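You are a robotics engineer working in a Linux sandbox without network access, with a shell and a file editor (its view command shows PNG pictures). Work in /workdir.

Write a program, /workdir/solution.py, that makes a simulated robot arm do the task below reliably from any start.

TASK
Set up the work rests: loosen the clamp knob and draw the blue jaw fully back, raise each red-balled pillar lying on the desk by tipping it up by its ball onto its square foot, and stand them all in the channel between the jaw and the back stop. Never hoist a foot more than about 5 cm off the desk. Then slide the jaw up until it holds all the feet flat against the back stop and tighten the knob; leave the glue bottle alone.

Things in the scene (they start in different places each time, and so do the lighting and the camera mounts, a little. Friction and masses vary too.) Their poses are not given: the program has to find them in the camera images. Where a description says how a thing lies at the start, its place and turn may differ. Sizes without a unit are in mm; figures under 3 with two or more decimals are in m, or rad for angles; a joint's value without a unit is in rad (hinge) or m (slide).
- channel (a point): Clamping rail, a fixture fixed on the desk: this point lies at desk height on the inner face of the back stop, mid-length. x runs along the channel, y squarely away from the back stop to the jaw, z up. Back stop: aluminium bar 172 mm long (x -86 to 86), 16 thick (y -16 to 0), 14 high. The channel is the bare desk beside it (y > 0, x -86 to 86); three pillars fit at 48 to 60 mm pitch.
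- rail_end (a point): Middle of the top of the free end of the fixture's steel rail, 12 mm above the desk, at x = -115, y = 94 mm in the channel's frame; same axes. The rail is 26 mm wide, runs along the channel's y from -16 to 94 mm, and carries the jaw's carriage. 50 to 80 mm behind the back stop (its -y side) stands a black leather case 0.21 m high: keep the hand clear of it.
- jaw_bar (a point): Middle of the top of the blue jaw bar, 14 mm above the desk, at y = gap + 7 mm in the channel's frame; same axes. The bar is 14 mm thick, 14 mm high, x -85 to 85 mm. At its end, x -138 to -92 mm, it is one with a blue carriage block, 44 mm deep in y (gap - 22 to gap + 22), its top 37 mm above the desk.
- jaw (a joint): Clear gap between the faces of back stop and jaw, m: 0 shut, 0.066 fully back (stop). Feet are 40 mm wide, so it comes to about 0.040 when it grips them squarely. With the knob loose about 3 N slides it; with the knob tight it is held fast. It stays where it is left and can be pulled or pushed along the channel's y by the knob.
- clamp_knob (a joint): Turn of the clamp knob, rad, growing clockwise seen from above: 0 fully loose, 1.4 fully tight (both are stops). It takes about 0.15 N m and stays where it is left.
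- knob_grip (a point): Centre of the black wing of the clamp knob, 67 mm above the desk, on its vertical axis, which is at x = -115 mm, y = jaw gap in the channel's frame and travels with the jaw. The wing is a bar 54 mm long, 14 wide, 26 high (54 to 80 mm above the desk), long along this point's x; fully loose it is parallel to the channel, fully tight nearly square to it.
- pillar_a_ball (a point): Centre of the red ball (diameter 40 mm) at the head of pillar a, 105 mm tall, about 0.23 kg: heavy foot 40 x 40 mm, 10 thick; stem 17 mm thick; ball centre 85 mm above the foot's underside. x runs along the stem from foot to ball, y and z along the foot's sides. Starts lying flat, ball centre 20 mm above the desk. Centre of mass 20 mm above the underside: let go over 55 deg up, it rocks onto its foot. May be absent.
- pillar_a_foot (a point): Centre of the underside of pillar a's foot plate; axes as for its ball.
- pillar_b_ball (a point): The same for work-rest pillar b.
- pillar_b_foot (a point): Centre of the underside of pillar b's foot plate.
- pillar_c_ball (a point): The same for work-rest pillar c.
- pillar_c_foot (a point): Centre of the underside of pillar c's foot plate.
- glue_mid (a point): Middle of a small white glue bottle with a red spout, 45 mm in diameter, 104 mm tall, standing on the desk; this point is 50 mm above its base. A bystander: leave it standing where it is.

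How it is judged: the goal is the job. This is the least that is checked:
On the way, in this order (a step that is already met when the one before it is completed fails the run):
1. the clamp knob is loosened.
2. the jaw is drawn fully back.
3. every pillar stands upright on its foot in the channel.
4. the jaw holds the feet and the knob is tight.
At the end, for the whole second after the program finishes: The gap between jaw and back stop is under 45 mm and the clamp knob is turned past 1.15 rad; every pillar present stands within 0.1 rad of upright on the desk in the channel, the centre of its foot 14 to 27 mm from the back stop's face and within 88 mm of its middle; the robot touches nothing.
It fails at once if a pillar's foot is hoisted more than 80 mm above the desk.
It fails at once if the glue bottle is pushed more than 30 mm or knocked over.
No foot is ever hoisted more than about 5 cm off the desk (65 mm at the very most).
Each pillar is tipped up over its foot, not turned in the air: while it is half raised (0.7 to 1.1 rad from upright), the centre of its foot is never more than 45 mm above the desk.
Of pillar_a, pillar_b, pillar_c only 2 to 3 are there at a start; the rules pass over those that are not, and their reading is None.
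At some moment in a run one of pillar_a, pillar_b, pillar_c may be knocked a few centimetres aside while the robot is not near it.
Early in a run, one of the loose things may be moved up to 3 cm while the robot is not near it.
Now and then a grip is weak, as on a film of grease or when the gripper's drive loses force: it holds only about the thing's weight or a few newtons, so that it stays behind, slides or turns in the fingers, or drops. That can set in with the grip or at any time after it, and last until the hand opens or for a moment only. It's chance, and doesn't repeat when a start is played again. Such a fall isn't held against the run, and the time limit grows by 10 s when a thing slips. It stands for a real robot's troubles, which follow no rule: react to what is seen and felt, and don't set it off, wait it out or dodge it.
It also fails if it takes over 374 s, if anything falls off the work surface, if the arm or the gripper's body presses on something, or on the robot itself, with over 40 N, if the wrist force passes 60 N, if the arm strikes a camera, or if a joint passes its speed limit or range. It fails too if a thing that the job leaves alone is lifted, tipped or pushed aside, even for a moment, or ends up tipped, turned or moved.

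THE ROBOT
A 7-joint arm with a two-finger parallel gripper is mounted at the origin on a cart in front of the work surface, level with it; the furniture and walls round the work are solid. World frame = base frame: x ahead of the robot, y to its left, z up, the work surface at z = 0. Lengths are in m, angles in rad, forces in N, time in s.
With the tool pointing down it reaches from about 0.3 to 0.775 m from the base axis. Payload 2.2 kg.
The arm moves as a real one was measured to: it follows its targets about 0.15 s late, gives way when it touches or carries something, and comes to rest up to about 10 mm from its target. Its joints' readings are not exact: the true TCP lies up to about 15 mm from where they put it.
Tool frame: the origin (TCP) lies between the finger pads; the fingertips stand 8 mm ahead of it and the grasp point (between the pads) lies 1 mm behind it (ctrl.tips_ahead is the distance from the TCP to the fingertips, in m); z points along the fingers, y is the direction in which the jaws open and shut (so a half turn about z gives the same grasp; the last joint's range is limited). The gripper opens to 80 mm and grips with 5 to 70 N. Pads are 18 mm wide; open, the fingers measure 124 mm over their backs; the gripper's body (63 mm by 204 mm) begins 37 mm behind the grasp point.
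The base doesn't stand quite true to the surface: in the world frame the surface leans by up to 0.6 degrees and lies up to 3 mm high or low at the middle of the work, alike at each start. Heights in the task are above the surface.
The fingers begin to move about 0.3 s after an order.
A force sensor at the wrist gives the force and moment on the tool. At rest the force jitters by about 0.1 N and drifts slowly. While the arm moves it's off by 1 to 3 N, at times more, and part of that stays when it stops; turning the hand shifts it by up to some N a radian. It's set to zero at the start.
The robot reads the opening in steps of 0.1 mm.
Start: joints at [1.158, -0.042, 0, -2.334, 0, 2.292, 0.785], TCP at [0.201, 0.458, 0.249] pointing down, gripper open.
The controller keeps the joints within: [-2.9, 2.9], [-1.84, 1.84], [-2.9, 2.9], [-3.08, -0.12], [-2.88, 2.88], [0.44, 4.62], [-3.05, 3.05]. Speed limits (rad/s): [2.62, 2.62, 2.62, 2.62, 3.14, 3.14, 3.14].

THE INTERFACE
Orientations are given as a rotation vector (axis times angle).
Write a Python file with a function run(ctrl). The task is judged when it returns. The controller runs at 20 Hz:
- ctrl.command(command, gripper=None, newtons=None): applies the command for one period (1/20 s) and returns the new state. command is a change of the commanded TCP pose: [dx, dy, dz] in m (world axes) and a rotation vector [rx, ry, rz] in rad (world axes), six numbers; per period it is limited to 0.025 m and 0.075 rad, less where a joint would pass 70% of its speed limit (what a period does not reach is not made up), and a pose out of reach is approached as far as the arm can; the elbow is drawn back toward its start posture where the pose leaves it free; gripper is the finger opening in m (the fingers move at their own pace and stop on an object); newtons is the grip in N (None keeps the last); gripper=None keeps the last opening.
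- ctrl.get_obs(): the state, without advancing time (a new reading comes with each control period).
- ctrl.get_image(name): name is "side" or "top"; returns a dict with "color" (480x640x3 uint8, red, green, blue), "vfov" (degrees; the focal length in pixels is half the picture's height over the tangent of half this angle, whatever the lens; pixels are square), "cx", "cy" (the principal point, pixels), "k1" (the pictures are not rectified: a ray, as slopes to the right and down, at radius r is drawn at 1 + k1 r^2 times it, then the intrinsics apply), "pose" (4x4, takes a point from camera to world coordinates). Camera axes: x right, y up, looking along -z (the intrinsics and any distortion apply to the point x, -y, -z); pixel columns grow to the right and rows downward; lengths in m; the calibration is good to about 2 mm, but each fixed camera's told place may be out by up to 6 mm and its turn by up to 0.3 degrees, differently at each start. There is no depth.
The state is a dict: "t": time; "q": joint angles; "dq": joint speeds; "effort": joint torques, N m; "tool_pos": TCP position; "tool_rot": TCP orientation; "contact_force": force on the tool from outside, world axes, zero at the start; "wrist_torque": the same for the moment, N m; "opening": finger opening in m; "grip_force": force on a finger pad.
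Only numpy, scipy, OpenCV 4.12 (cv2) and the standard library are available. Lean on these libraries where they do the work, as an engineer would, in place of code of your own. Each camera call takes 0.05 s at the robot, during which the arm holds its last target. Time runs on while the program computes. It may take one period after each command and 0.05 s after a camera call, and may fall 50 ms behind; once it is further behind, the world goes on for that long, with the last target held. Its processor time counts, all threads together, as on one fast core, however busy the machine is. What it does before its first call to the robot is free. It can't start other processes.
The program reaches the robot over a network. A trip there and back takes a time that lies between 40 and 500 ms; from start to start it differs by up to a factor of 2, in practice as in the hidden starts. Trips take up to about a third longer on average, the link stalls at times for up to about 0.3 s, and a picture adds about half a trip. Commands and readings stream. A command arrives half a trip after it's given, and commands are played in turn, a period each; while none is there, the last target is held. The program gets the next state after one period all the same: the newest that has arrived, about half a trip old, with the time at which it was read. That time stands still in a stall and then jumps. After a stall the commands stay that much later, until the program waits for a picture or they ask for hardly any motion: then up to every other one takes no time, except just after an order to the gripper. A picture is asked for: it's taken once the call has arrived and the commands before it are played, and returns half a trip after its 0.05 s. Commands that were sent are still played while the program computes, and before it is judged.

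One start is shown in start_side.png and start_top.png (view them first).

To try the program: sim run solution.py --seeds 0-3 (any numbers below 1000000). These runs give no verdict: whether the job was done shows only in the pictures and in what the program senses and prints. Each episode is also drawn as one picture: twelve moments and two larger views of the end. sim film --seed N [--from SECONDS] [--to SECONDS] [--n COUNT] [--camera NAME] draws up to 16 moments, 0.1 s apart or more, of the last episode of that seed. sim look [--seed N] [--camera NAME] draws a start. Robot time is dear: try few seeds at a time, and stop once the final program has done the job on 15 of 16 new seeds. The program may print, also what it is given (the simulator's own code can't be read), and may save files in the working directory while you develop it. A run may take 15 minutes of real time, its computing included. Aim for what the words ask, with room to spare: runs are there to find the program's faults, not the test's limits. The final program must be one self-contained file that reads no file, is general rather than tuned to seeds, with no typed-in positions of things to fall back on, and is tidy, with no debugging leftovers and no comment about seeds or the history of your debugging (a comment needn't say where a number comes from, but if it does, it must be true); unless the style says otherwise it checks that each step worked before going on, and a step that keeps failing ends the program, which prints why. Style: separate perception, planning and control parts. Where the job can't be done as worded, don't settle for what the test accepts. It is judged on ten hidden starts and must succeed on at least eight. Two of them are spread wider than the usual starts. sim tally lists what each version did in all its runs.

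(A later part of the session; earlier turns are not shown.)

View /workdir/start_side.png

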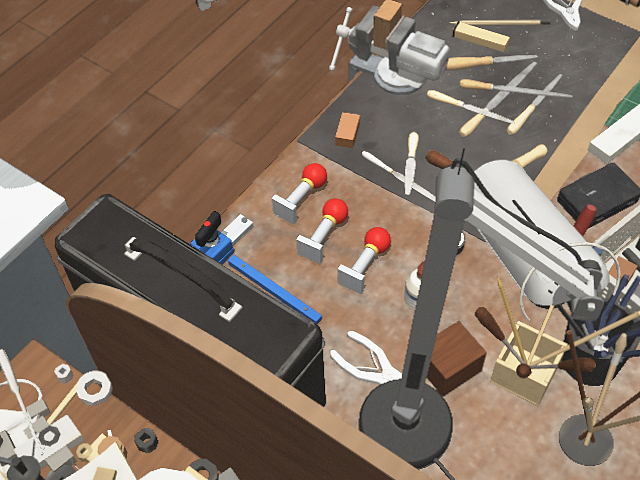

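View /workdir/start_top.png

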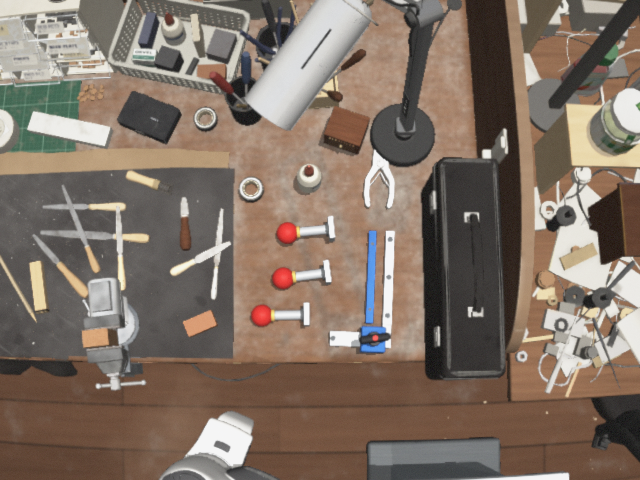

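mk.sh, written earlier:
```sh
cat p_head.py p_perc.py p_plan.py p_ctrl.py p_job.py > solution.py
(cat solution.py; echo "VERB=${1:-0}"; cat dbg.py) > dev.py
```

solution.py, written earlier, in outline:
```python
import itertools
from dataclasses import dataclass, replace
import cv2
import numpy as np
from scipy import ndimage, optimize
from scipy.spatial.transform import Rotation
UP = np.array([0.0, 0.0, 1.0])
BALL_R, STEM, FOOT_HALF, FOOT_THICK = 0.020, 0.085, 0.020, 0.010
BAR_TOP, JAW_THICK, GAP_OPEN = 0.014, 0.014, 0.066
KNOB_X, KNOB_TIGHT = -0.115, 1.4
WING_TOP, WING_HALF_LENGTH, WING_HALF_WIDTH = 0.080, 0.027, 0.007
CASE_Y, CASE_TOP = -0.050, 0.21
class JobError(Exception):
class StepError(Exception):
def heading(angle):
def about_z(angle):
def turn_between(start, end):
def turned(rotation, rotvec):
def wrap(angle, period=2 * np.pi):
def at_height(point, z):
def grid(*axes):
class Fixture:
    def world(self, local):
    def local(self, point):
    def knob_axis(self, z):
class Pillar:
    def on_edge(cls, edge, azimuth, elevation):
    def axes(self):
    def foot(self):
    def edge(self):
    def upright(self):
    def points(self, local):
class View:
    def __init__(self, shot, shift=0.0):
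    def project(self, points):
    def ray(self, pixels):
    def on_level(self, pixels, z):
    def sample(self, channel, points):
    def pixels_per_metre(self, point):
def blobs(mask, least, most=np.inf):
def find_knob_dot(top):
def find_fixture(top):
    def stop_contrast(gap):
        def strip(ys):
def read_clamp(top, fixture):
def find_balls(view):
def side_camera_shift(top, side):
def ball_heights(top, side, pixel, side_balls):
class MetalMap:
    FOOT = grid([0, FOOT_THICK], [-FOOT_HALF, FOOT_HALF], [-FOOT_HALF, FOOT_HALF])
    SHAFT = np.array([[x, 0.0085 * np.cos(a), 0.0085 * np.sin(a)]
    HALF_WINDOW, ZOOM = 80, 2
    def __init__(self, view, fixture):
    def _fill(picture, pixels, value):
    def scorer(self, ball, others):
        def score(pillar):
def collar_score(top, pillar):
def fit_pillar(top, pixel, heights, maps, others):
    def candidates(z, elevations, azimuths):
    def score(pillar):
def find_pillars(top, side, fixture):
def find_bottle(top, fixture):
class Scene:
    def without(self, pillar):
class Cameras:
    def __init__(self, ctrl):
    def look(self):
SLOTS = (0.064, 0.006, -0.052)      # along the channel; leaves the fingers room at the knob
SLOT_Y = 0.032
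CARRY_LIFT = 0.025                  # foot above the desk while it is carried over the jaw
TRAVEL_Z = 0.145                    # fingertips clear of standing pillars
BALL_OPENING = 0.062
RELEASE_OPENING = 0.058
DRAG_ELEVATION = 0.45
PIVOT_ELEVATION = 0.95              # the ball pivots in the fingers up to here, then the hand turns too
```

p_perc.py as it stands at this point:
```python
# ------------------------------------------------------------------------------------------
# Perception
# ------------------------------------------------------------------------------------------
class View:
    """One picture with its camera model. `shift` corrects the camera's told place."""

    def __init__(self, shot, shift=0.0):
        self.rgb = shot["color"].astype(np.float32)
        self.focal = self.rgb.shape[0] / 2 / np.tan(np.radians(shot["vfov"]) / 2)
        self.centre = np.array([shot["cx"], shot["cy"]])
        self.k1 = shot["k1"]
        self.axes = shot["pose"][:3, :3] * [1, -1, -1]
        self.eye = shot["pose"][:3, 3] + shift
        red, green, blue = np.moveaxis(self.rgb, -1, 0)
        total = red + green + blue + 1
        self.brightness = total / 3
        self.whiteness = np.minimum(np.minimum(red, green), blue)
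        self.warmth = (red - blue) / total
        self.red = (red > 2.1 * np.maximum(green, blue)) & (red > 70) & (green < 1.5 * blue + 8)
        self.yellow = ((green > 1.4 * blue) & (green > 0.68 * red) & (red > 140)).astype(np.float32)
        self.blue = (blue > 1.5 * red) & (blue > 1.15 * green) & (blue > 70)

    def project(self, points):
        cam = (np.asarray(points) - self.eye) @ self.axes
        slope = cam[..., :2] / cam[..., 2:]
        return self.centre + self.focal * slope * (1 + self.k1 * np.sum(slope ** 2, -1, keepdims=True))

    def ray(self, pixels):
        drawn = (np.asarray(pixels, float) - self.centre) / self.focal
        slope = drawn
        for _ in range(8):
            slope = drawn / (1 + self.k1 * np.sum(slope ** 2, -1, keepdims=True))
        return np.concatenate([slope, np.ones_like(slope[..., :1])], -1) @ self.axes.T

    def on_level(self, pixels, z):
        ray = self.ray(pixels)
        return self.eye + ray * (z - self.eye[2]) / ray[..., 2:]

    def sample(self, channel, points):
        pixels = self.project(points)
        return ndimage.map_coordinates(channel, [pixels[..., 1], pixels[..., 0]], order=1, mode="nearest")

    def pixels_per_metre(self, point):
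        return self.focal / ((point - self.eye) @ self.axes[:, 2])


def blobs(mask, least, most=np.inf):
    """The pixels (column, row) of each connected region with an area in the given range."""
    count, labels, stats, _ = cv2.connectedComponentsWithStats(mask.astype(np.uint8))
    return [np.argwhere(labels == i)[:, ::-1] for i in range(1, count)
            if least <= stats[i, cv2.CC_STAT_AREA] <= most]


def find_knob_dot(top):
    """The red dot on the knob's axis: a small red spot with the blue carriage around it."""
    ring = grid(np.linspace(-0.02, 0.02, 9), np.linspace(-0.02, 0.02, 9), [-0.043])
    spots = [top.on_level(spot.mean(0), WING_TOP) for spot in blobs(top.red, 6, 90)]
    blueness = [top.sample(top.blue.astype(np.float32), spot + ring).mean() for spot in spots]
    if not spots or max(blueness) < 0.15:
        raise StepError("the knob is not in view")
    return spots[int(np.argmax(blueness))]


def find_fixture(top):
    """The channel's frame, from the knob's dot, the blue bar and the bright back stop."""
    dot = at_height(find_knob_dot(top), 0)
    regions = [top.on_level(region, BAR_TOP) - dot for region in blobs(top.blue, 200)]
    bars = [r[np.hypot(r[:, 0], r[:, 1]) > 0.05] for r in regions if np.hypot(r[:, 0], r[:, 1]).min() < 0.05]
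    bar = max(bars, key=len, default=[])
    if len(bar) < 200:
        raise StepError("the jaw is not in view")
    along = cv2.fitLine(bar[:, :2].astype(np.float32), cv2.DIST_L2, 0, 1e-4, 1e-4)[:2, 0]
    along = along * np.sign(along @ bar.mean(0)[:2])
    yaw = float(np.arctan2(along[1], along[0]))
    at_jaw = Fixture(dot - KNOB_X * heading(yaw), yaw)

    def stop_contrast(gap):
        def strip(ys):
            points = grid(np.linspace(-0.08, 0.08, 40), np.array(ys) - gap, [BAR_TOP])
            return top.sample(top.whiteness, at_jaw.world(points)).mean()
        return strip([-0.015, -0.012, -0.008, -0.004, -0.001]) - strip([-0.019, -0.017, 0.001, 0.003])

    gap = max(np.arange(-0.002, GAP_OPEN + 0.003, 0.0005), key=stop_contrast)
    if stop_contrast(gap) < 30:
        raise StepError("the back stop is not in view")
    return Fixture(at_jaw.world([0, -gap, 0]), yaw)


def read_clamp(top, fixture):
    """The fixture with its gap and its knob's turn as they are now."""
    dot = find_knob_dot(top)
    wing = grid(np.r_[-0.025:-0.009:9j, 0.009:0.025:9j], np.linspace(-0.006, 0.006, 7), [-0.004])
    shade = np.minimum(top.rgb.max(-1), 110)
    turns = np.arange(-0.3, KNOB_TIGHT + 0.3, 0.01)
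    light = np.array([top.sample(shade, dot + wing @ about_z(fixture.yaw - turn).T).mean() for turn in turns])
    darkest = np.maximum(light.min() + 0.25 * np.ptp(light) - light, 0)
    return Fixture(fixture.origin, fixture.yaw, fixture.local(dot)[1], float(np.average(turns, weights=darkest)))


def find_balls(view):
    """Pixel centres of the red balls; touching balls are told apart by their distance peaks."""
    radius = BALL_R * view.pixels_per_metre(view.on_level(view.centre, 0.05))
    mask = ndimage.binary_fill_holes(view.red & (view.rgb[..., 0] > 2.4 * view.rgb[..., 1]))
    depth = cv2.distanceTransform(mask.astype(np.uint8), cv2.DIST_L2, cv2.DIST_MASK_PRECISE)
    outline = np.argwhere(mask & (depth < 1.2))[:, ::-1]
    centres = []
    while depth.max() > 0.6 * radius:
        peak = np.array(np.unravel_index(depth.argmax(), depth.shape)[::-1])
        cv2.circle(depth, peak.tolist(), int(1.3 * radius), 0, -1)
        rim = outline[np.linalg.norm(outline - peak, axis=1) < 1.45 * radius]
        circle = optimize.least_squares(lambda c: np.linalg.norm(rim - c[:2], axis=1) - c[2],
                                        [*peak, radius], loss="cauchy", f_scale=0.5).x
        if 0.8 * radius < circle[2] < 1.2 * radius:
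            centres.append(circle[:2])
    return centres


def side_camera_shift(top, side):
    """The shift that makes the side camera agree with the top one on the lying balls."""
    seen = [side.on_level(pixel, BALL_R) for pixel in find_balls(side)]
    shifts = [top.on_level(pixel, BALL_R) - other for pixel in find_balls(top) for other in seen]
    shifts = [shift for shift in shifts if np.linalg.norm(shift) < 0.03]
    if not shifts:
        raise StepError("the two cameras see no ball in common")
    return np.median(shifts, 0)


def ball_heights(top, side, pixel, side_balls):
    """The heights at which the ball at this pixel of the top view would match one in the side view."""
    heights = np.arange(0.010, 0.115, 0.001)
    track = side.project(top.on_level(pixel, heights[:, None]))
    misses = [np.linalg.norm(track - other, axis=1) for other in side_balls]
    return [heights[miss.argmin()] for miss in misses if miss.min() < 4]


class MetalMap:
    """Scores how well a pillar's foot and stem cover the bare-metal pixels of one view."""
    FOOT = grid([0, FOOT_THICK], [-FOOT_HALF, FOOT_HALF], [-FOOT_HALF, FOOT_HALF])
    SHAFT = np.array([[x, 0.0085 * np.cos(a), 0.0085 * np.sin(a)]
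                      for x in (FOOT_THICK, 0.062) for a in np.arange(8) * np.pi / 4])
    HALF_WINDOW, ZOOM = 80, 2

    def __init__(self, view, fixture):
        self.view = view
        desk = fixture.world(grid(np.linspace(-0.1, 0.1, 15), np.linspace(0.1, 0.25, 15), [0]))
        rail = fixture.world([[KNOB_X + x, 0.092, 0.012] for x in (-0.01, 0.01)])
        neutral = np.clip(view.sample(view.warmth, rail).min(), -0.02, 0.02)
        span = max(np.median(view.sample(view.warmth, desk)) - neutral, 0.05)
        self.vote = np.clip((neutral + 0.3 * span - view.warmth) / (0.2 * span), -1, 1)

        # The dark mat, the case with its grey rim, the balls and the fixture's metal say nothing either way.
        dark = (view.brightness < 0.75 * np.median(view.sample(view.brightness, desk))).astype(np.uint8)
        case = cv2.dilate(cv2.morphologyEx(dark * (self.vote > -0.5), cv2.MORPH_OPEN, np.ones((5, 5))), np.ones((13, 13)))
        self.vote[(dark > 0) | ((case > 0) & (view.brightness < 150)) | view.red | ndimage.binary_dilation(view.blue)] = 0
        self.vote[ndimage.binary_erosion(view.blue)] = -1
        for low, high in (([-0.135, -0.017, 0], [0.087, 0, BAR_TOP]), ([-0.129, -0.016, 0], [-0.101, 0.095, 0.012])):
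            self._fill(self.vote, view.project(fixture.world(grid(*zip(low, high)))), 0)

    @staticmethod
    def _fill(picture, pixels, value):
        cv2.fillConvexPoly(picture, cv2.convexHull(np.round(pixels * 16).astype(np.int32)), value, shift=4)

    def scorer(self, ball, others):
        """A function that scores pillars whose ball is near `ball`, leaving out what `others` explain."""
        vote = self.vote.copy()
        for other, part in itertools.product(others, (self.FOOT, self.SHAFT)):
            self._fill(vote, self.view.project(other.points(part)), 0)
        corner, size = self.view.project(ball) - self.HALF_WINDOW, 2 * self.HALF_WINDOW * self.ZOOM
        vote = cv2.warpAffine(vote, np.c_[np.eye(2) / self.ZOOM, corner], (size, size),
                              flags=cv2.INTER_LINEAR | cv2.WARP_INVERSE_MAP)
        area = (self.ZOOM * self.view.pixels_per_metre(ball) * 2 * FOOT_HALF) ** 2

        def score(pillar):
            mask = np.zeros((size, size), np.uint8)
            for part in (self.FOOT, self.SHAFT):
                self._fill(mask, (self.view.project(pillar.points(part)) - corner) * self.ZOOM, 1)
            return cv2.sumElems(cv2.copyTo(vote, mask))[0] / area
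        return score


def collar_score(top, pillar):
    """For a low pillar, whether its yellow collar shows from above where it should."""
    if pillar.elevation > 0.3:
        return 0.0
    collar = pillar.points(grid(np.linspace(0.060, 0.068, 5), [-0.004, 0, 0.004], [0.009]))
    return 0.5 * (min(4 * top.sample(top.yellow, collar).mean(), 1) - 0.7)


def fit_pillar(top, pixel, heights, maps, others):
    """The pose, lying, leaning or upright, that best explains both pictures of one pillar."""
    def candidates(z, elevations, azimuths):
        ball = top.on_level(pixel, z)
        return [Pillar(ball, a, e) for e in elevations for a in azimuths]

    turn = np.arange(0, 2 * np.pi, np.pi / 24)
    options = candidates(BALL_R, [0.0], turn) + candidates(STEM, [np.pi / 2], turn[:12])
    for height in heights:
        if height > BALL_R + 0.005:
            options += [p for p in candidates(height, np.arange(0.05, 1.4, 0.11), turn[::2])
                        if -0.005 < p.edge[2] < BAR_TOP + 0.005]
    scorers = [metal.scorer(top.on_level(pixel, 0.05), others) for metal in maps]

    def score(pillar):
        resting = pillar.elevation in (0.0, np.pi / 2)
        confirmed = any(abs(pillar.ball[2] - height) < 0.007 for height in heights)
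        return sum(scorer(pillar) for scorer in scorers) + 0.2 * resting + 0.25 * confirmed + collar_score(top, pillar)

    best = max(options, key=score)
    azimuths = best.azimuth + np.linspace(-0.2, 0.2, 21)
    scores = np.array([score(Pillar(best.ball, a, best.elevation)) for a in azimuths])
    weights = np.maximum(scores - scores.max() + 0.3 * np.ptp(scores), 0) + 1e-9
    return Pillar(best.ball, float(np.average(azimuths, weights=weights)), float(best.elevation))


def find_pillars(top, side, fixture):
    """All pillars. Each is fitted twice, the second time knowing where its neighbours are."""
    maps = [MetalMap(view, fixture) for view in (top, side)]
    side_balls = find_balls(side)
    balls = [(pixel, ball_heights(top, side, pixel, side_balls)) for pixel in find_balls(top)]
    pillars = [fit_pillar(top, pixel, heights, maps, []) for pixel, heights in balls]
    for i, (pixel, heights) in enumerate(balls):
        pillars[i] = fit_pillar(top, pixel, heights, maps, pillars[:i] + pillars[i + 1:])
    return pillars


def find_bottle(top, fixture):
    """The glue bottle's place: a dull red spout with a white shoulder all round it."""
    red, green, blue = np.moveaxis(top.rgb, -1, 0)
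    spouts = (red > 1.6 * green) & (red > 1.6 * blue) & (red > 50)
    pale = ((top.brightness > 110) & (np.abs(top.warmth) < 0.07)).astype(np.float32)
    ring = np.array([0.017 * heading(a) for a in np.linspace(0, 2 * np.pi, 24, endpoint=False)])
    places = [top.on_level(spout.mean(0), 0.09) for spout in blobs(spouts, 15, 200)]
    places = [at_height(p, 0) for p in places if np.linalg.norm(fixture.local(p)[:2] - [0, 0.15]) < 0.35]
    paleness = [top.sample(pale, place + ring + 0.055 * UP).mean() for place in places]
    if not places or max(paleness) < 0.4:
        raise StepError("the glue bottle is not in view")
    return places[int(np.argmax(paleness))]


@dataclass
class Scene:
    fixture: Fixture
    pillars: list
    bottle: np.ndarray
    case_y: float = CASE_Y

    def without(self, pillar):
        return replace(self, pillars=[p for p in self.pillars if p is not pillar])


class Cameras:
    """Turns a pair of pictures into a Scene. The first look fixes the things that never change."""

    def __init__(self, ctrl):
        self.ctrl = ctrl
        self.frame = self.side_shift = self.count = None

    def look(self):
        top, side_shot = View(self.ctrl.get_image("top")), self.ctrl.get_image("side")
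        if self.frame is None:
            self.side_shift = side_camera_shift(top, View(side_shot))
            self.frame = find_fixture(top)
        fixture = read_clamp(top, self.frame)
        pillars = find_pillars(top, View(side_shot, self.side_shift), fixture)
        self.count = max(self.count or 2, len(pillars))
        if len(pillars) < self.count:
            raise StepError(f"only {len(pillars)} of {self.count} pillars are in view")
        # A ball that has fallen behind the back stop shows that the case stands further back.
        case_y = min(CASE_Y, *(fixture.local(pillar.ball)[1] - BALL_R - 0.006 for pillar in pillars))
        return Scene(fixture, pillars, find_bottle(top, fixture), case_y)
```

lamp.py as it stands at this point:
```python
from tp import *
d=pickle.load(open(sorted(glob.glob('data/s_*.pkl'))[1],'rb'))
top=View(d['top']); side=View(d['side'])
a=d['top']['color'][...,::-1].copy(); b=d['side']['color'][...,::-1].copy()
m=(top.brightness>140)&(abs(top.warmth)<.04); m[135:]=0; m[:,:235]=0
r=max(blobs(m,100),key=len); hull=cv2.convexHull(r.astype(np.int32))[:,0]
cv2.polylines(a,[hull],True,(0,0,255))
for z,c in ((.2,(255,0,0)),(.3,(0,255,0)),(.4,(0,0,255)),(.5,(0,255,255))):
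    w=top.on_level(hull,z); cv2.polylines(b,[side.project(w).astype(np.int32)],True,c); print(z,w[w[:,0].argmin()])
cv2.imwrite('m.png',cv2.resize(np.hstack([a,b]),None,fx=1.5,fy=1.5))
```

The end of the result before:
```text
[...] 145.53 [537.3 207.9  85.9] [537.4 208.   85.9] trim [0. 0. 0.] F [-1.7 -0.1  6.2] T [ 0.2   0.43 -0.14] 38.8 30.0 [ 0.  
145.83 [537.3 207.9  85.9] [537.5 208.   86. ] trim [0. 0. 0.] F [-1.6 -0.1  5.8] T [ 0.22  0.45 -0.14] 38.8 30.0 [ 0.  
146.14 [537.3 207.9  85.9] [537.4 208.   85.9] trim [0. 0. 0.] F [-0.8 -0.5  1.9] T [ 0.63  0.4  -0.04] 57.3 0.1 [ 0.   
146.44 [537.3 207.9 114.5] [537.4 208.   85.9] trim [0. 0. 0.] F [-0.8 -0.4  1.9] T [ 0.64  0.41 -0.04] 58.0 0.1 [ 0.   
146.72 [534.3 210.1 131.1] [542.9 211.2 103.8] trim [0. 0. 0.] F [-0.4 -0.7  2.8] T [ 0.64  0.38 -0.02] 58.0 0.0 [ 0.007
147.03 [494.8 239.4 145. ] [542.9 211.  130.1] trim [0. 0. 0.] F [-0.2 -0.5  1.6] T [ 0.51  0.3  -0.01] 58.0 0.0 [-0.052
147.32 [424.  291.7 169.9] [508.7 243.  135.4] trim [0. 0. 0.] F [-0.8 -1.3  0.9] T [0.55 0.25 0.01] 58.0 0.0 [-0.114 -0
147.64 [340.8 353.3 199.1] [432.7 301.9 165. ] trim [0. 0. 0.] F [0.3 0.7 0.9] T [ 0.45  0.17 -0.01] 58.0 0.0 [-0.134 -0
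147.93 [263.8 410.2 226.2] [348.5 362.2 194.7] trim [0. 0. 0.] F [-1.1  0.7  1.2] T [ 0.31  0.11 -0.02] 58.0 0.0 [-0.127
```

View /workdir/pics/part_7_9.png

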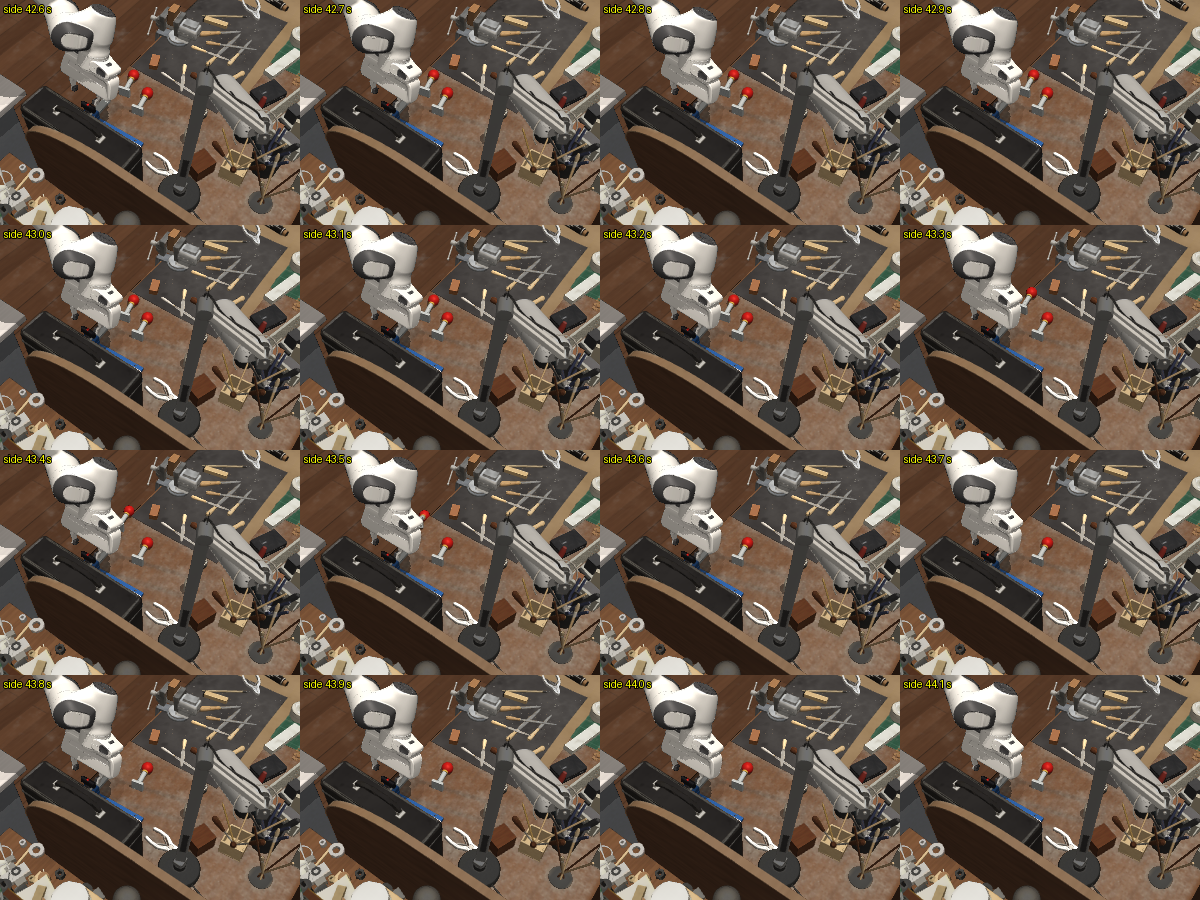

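```bash
cd /workdir; mkdir -p looks; for s in $(seq 100 179); do echo $s; done | xargs -P 4 -I{} sh -c 'for c in top side; do sim look --seed {} --camera $c >/dev/null; mv pics/look_{}.png looks/${c}_{}.png; done'; ls looks | wc -l; python3 - <<'E'
def sub(s,a,b):
    assert a in s,a
    return s.replace(a,b)
def cut(s,a,b,new):
    i=s.index(a); j=s.index(b,i); return s[:i]+new+s[j:]
s=open('p_perc.py').read()
s=cut(s,"def find_bottle","@dataclass",'''def find_bottle(top, fixture):
    """The glue bottle's place: a spot redder than the desk with a pale shoulder round it."""
    redness = cv2.GaussianBlur(top.redness, (0, 0), 1.5)
    desk = open_desk(fixture)
    peaks = (redness == ndimage.maximum_filter(redness, 9)) & (redness > np.median(top.sample(redness, desk)) + 0.03)
    places = top.on_level(np.argwhere(peaks)[:, ::-1], 0.087) * [1, 1, 0]
    places = places[np.linalg.norm(fixture.local(places) - [0, 0.15, 0], axis=1) < 0.35]
    shoulder = np.array([0.015 * heading(a) + 0.068 * UP for a in np.linspace(0, 2 * np.pi, 24, endpoint=False)])
    paleness = np.percentile(top.sample(top.whiteness, places[:, None] + shoulder), 30, axis=1)
    if not len(places) or paleness.max() < 1.25 * np.median(top.sample(top.whiteness, desk)):
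        raise StepError("the glue bottle is not in view")
    return places[paleness.argmax()]


''')
s=sub(s,"        self.warmth =","        self.redness = (red - green) / (red + green + 1)\n        self.warmth =")
s=sub(s,"def find_knob_dot(",'''def open_desk(fixture):
    """Points on the mostly bare desk beside the fixture, as a reference for colours."""
    return fixture.world(grid(np.linspace(-0.1, 0.1, 15), np.linspace(0.1, 0.25, 15), [0]))


def find_knob_dot(''')
s=sub(s,"        desk = fixture.world(grid(np.linspace(-0.1, 0.1, 15), np.linspace(0.1, 0.25, 15), [0]))\n","        desk = open_desk(fixture)\n")
open('p_perc.py','w').write(s)
E
sh mk.sh 0; cat > tl.py <<'E'
from solution import *
import pickle,glob
d=pickle.load(open(sorted(glob.glob('data/s_*.pkl'))[1],'rb')); rows=[]; th=[]
for n in range(100,180):
    v={c:View({**d[c],'color':cv2.imread(f'looks/{c}_{n}.png')[...,::-1]}) for c in d}; top=v['top']
    try:
        fx=read_clamp(top,find_fixture(top)); b=find_bottle(top,fx); B=find_balls(top); Bs=find_balls(v['side'])
    except StepError as e: print(n,e); continue
    maps=[MetalMap(top,fx)]; ps=[fit_pillar(top,p,[.02],maps,[]) for p in B]
    def ratio(view,pts,i,j): return np.percentile(view.sample(view.rgb[...,i],pts)/(view.sample(view.rgb[...,j],pts)+1),10)
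    disc=np.array([r*heading(a) for r in (0,.008,.015) for a in range(6)]); ball=np.vstack([p.ball+disc for p in ps])
    jaw=fx.world(grid(np.linspace(-.08,.08,30),[fx.gap+.007],[.014])); dot=fx.knob_axis(.08)+disc[:12]*.25; desk=open_desk(fx)
    sd=v['side']; px=np.vstack([p+grid(np.arange(-7,8,2),np.arange(-7,8,2)) for p in Bs]).astype(int); sr=sd.rgb[px[:,1],px[:,0]]
    red=cv2.GaussianBlur(top.redness,(0,0),1.5); sh=np.array([0.015*heading(a)+0.068*UP for a in np.linspace(0,6.28,24)])
    rows.append([n,len(B),len(Bs),ratio(top,ball,0,1),ratio(top,ball,0,2),np.percentile(sr[:,0]/(sr[:,1]+1),10),ratio(top,jaw,2,0),ratio(top,jaw,2,1),ratio(top,dot,0,1),1/ratio(top,desk,1,0),
      min(collar_score(top,p) for p in ps),top.sample(red,b[None]+.087*UP)[0]-np.median(top.sample(red,desk)),np.percentile(top.sample(top.whiteness,b+sh),30)/np.median(top.sample(top.whiteness,desk)),np.median(top.sample(top.brightness,desk)),fx.knob,fx.gap,fx.yaw,*fx.local(b)[:2],max(abs(wrap(p.azimuth-fx.yaw-np.pi/2)) for p in ps),max(p.elevation for p in ps)])
    u=top.project(b+.05*UP).astype(int); th.append(top.rgb[u[1]-22:u[1]+22,u[0]-22:u[0]+22,::-1].astype(np.uint8))
    if len(B)!=len(Bs): print(n,'balls',len(B),len(Bs))
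R=np.array(rows)
for i,k in enumerate('n nB nBs ballRG ballRB sideRG jawBR jawBG dotRG deskRG collar spout pale desk knob gap yaw bx by az el'.split()): print(k,R[:,i].min().round(3),int(R[R[:,i].argmin(),0]),np.median(R[:,i]).round(3),R[:,i].max().round(3),int(R[R[:,i].argmax(),0]))
th+= [th[0]*0]*(80-len(th)); cv2.imwrite('m.png',cv2.resize(np.vstack([np.hstack(th[i:i+16]) for i in range(0,80,16)]),None,fx=2,fy=2))
E
python3 tl.py
```

View /workdir/m.png

```text
0
mv: cannot stat 'pics/look_100.png': No such file or directory
mv: cannot stat 'pics/look_102.png': No such file or directory
mv: cannot stat 'pics/look_101.png': No such file or directory
mv: cannot stat 'pics/look_103.png': No such file or directory
mv: cannot stat 'pics/look_100.png': No such file or directory
mv: cannot stat 'pics/look_102.png': No such file or directory
mv: cannot stat 'pics/look_101.png': No such file or directory
mv: cannot stat 'pics/look_103.png': No such file or directory
mv: cannot stat 'pics/look_104.png': No such file or directory
mv: cannot stat 'pics/look_106.png': No such file or directory
mv: cannot stat 'pics/look_105.png': No such file or directory
mv: cannot stat 'pics/look_107.png': No such file or directory
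mv: cannot stat 'pics/look_104.png': No such file or directory
mv: cannot stat 'pics/look_106.png': No such file or directory
mv: cannot stat 'pics/look_105.png': No such file or directory
mv: cannot stat 'pics/look_107.png': No such file or directory
mv: cannot stat 'pics/look_108.png': No such file or directory
mv: cannot stat 'pics/look_109.png': No such file or directory
mv: cannot stat 'pics/look_110.png': No such file or directory
mv: cannot stat 'pics/look_111.png': No such file or directory
mv: cannot stat 'pics/look_108.png': No such file or directory
mv: cannot stat 'pics/look_109.png': No such file or directory
mv: cannot stat 'pics/look_110.png': No such file or directory
mv: cannot stat 'pics/look_111.png': No such file or directory
mv: cannot stat 'pics/look_112.png': No such file or directory
mv: cannot stat 'pics/look_113.png': No such file or directory
mv: cannot stat 'pics/look_115.png': No such file or directory
mv: cannot stat 'pics/look_114.png': No such file or directory
mv: cannot stat 'pics/look_112.png': No such file or directory
mv: cannot stat 'pics/look_113.png': No such file or directory
mv: cannot stat 'pics/look_115.png': No such file or directory
mv: cannot stat 'pics/look_114.png': No such file or directory
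mv: cannot stat 'pics/look_116.png': No such file or directory
mv: cannot stat 'pics/look_117.png': No such file or directory
mv: cannot stat 'pics/look_119.png': No such file or directory
mv: cannot stat 'pics/look_118.png': No such file or directory
mv: cannot stat 'pics/look_116.png': No such file or directory
mv: cannot stat 'pics/look_117.png': No such file or directory
mv: cannot stat 'pics/look_119.png': No such file or directory
mv: cannot stat 'pics/look_118.png': No such file or directory
mv: cannot stat 'pics/look_120.png': No such file or directory
mv: cannot stat 'pics/look_121.png': No such file or directory
mv: cannot stat 'pics/look_122.png': No such file or directory
mv: cannot stat 'pics/look_123.png': No such file or directory
mv: cannot stat 'pics/look_120.png': No such file or directory
mv: cannot stat 'pics/look_121.png': No such file or directory
mv: cannot stat 'pics/look_122.png': No such file or directory
mv: cannot stat 'pics/look_123.png': No such file or directory
mv: cannot stat 'pics/look_124.png': No such file or directory
mv: cannot stat 'pics/look_125.png': No such file or directory
mv: cannot stat 'pics/look_126.png': No such file or directory
mv: cannot stat 'pics/look_124.png': No such file or directory
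mv: cannot stat 'pics/look_127.png': No such file or directory
mv: cannot stat 'pics/look_125.png': No such file or directory
mv: cannot stat 'pics/look_126.png': No such file or directory
mv: cannot stat 'pics/look_127.png': No such file or directory
mv: cannot stat 'pics/look_128.png': No such file or directory
mv: cannot stat 'pics/look_129.png': No such file or directory
mv: cannot stat 'pics/look_130.png': No such file or directory
mv: cannot stat 'pics/look_128.png': No such file or directory
mv: cannot stat 'pics/look_131.png': No such file or directory
mv: cannot stat 'pics/look_129.png': No such file or directory
mv: cannot stat 'pics/look_130.png': No such file or directory
mv: cannot stat 'pics/look_131.png': No such file or directory
mv: cannot stat 'pics/look_132.png': No such file or directory
mv: cannot stat 'pics/look_133.png': No such file or directory
mv: cannot stat 'pics/look_134.png': No such file or directory
mv: cannot stat 'pics/look_135.png': No such file or directory
mv: cannot stat 'pics/look_132.png': No such file or directory
mv: cannot stat 'pics/look_133.png': No such file or directory
mv: cannot stat 'pics/look_135.png': No such file or directory
mv: cannot stat 'pics/look_134.png': No such file or directory
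mv: cannot stat 'pics/look_136.png': No such file or directory
mv: cannot stat 'pics/look_137.png': No such file or directory
mv: cannot stat 'pics/look_138.png': No such file or directory
mv: cannot stat 'pics/look_139.png': No such file or directory
mv: cannot stat 'pics/look_136.png': No such file or directory
mv: cannot stat 'pics/look_137.png': No such file or directory
mv: cannot stat 'pics/look_139.png': No such file or directory
mv: cannot stat 'pics/look_138.png': No such file or directory
mv: cannot stat 'pics/look_140.png': No such file or directory
mv: cannot stat 'pics/look_141.png': No such file or directory
mv: cannot stat 'pics/look_143.png': No such file or directory
mv: cannot stat 'pics/look_142.png': No such file or directory
mv: cannot stat 'pics/look_140.png': No such file or directory
mv: cannot stat 'pics/look_141.png': No such file or directory
mv: cannot stat 'pics/look_143.png': No such file or directory
mv: cannot stat 'pics/look_142.png': No such file or directory
mv: cannot stat 'pics/look_144.png': No such file or directory
mv: cannot stat 'pics/look_145.png': No such file or directory
mv: cannot stat 'pics/look_146.png': No such file or directory
mv: cannot stat 'pics/look_147.png': No such file or directory
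mv: cannot stat 'pics/look_144.png': No such file or directory
mv: cannot stat 'pics/look_145.png': No such file or directory
mv: cannot stat 'pics/look_146.png': No such file or directory
mv: cannot stat 'pics/look_147.png': No such file or directory
mv: cannot stat 'pics/look_148.png': No such file or directory
mv: cannot stat 'pics/look_149.png': No such file or directory
mv: cannot stat 'pics/look_150.png': No such file or directory
mv: cannot stat 'pics/look_151.png': No such file or directory
mv: cannot stat 'pics/look_148.png': No such file or directory
mv: cannot stat 'pics/look_149.png': No such file or directory
mv: cannot stat 'pics/look_150.png': No such file or directory
mv: cannot stat 'pics/look_151.png': No such file or directory
mv: cannot stat 'pics/look_152.png': No such file or directory
mv: cannot stat 'pics/look_153.png': No such file or directory
mv: cannot stat 'pics/look_154.png': No such file or directory
mv: cannot stat 'pics/look_155.png': No such file or directory
mv: cannot stat 'pics/look_152.png': No such file or directory
mv: cannot stat 'pics/look_153.png': No such file or directory
mv: cannot stat 'pics/look_154.png': No such file or directory
mv: cannot stat 'pics/look_155.png': No such file or directory
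mv: cannot stat 'pics/look_156.png': No such file or directory
mv: cannot stat 'pics/look_157.png': No such file or directory
mv: cannot stat 'pics/look_158.png': No such file or directory
mv: cannot stat 'pics/look_156.png': No such file or directory
mv: cannot stat 'pics/look_159.png': No such file or directory
mv: cannot stat 'pics/look_157.png': No such file or directory
mv: cannot stat 'pics/look_158.png': No such file or directory
mv: cannot stat 'pics/look_159.png': No such file or directory
mv: cannot stat 'pics/look_160.png': No such file or directory
mv: cannot stat 'pics/look_161.png': No such file or directory
mv: cannot stat 'pics/look_162.png': No such file or directory
mv: cannot stat 'pics/look_160.png': No such file or directory
mv: cannot stat 'pics/look_163.png': No such file or directory
mv: cannot stat 'pics/look_161.png': No such file or directory
mv: cannot stat 'pics/look_162.png': No such file or directory
mv: cannot stat 'pics/look_163.png': No such file or directory
mv: cannot stat 'pics/look_164.png': No such file or directory
mv: cannot stat 'pics/look_165.png': No such file or directory
mv: cannot stat 'pics/look_166.png': No such file or directory
mv: cannot stat 'pics/look_164.png': No such file or directory
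mv: cannot stat 'pics/look_167.png': No such file or directory
mv: cannot stat 'pics/look_165.png': No such file or directory
mv: cannot stat 'pics/look_166.png': No such file or directory
mv: cannot stat 'pics/look_167.png': No such file or directory
mv: cannot stat 'pics/look_168.png': No such file or directory
mv: cannot stat 'pics/look_169.png': No such file or directory
mv: cannot stat 'pics/look_170.png': No such file or directory
mv: cannot stat 'pics/look_168.png': No such file or directory
mv: cannot stat 'pics/look_171.png': No such file or directory
mv: cannot stat 'pics/look_169.png': No such file or directory
mv: cannot stat 'pics/look_170.png': No such file or directory
mv: cannot stat 'pics/look_171.png': No such file or directory
mv: cannot stat 'pics/look_172.png': No such file or directory
mv: cannot stat 'pics/look_173.png': No such file or directory
mv: cannot stat 'pics/look_174.png': No such file or directory
mv: cannot stat 'pics/look_172.png': No such file or directory
mv: cannot stat 'pics/look_175.png': No such file or directory
mv: cannot stat 'pics/look_173.png': No such file or directory
mv: cannot stat 'pics/look_174.png': No such file or directory
mv: cannot stat 'pics/look_175.png': No such file or directory
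mv: cannot stat 'pics/look_176.png': No such file or directory
mv: cannot stat 'pics/look_177.png': No such file or directory
mv: cannot stat 'pics/look_178.png': No such file or directory
mv: cannot stat 'pics/look_176.png': No such file or directory
mv: cannot stat 'pics/look_179.png': No such file or directory
mv: cannot stat 'pics/look_177.png': No such file or directory
mv: cannot stat 'pics/look_178.png': No such file or directory
mv: cannot stat 'pics/look_179.png': No such file or directory
[ WARN:0@0.271] global loadsave.cpp:275 findDecoder imread_('looks/top_100.png'): can't open/read file: check file path/integrity
Traceback (most recent call last):
  File "/workdir/tl.py", line 5, in <module>
    v={c:View({**d[c],'color':cv2.imread(f'looks/{c}_{n}.png')[...,::-1]}) for c in d}; top=v['top']
                              ~~~~~~~~~~~~~~~~~~~~~~~~~~~~~~~~^^^^^^^^^^
TypeError: 'NoneType' object is not subscriptable
```

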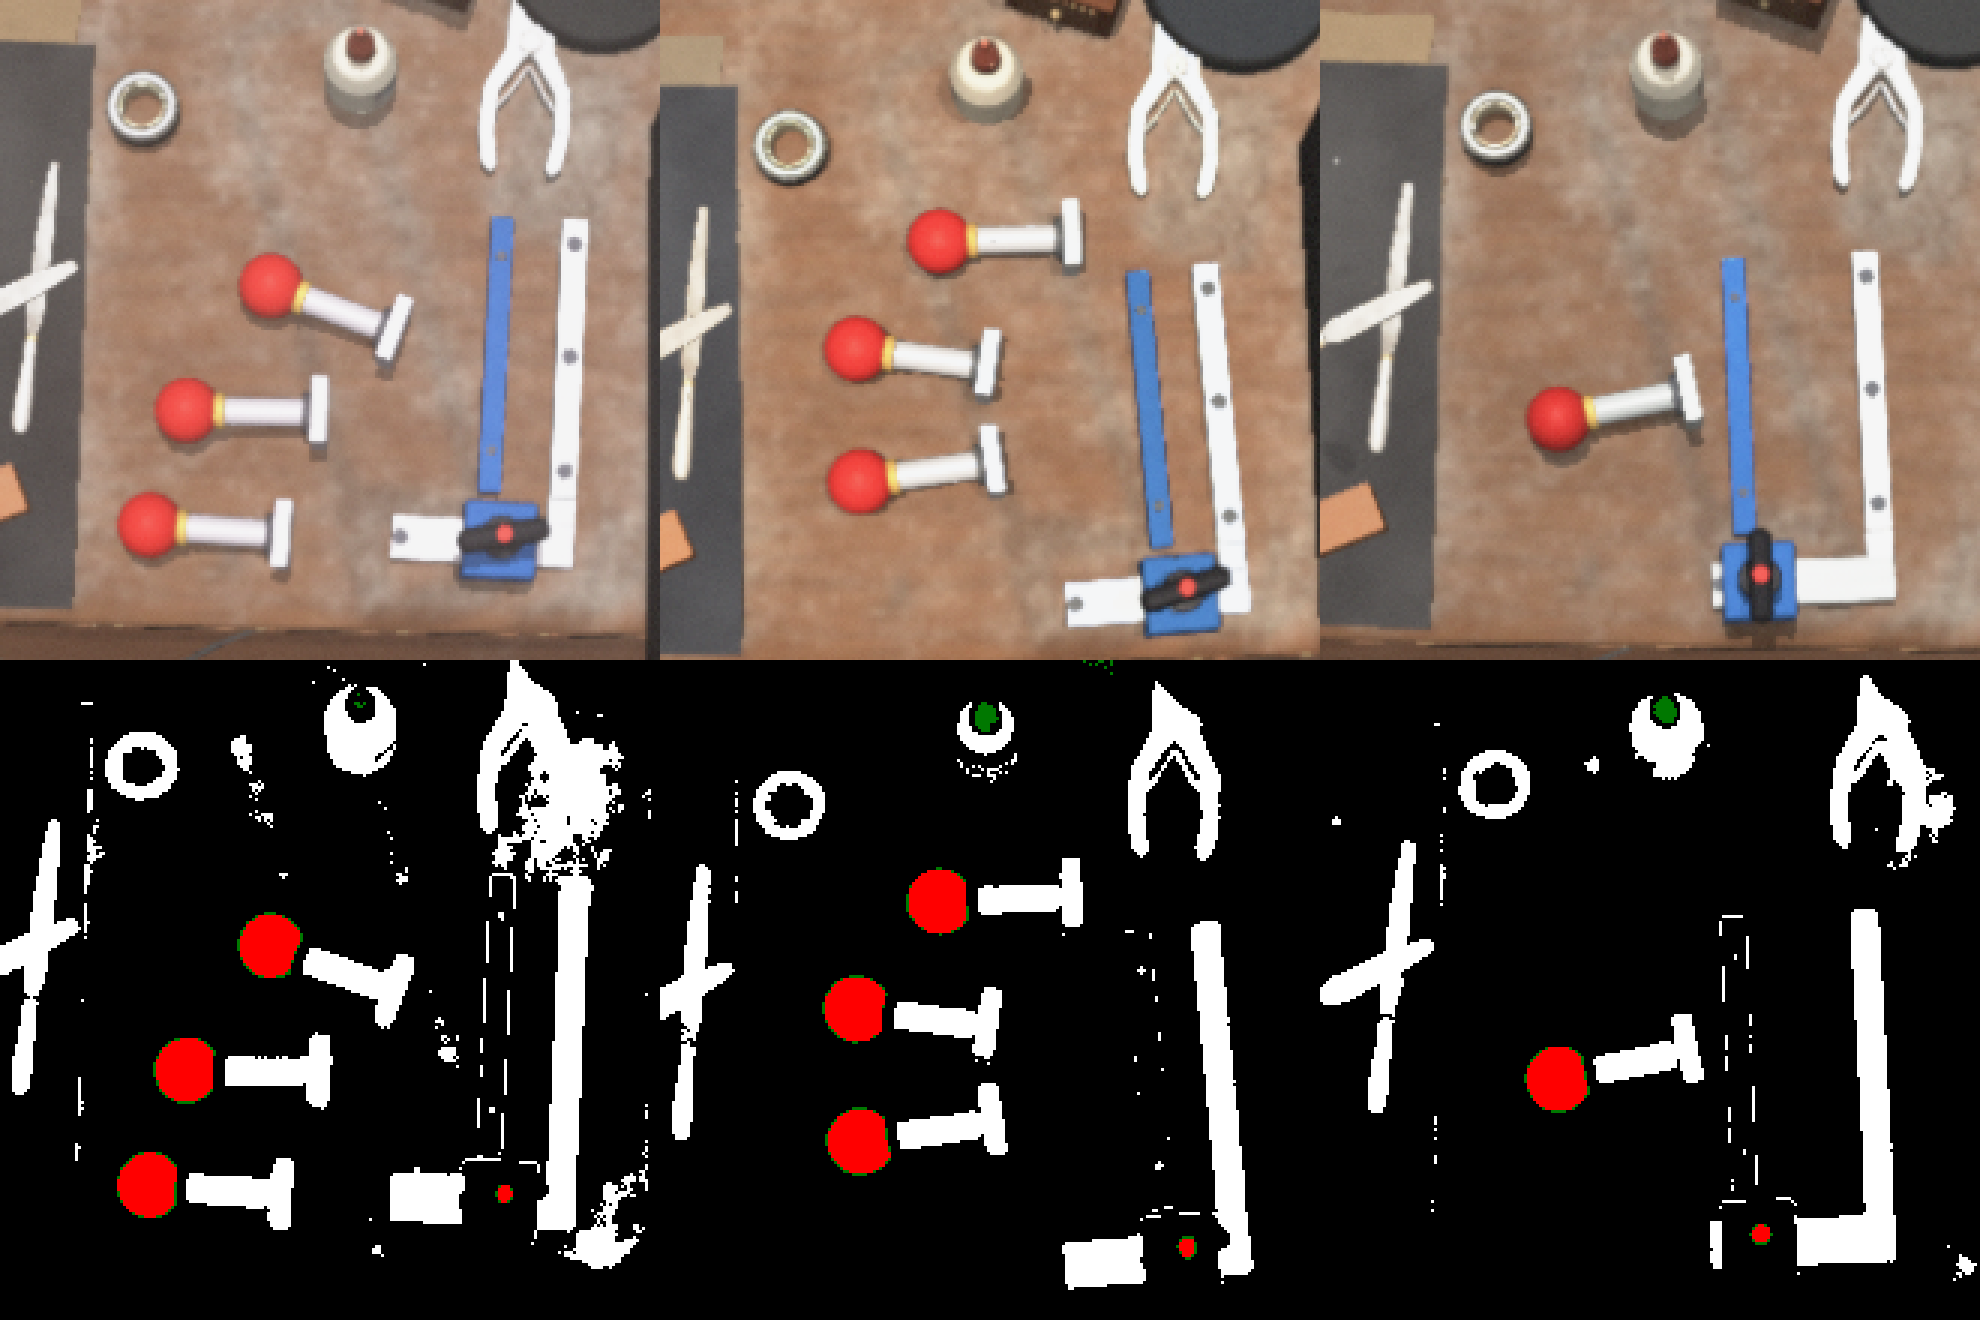

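```bash
cd /workdir; ls pics | grep -c look; python3 - <<'E'
import glob,cv2,numpy as np,shutil,re
small=lambda f:cv2.resize(cv2.imread(f),(16,12),interpolation=cv2.INTER_AREA).astype(float).ravel()
T,S=small('start_top.png'),small('start_side.png'); n={'top':100,'side':100}
for f in sorted(glob.glob('pics/look_*.png'),key=lambda f:int(re.findall(r'\d+',f)[0]))[8:]:
    x=small(f); c='top' if np.corrcoef(x,T)[0,1]>np.corrcoef(x,S)[0,1] else 'side'
    shutil.move(f,f'looks/{c}_{n[c]}.png'); n[c]+=1
print(n)
E
sed -i "s/for n in range(100,180)/for n in range(100,100+min(len(glob.glob('looks\/top*')),len(glob.glob('looks\/side*'))))/; /len(B)!=len(Bs)/d" tl.py; python3 tl.py
```

View /workdir/m.png

```text
168
{'top': 180, 'side': 180}
169 the knob is not in view
Traceback (most recent call last):
  File "/workdir/tl.py", line 11, in <module>
    disc=np.array([r*heading(a) for r in (0,.008,.015) for a in range(6)]); ball=np.vstack([p.ball+disc for p in ps])
                                                                                 ~~~~~~~~~^^^^^^^^^^^^^^^^^^^^^^^^^^^
ValueError: need at least one array to concatenate
```

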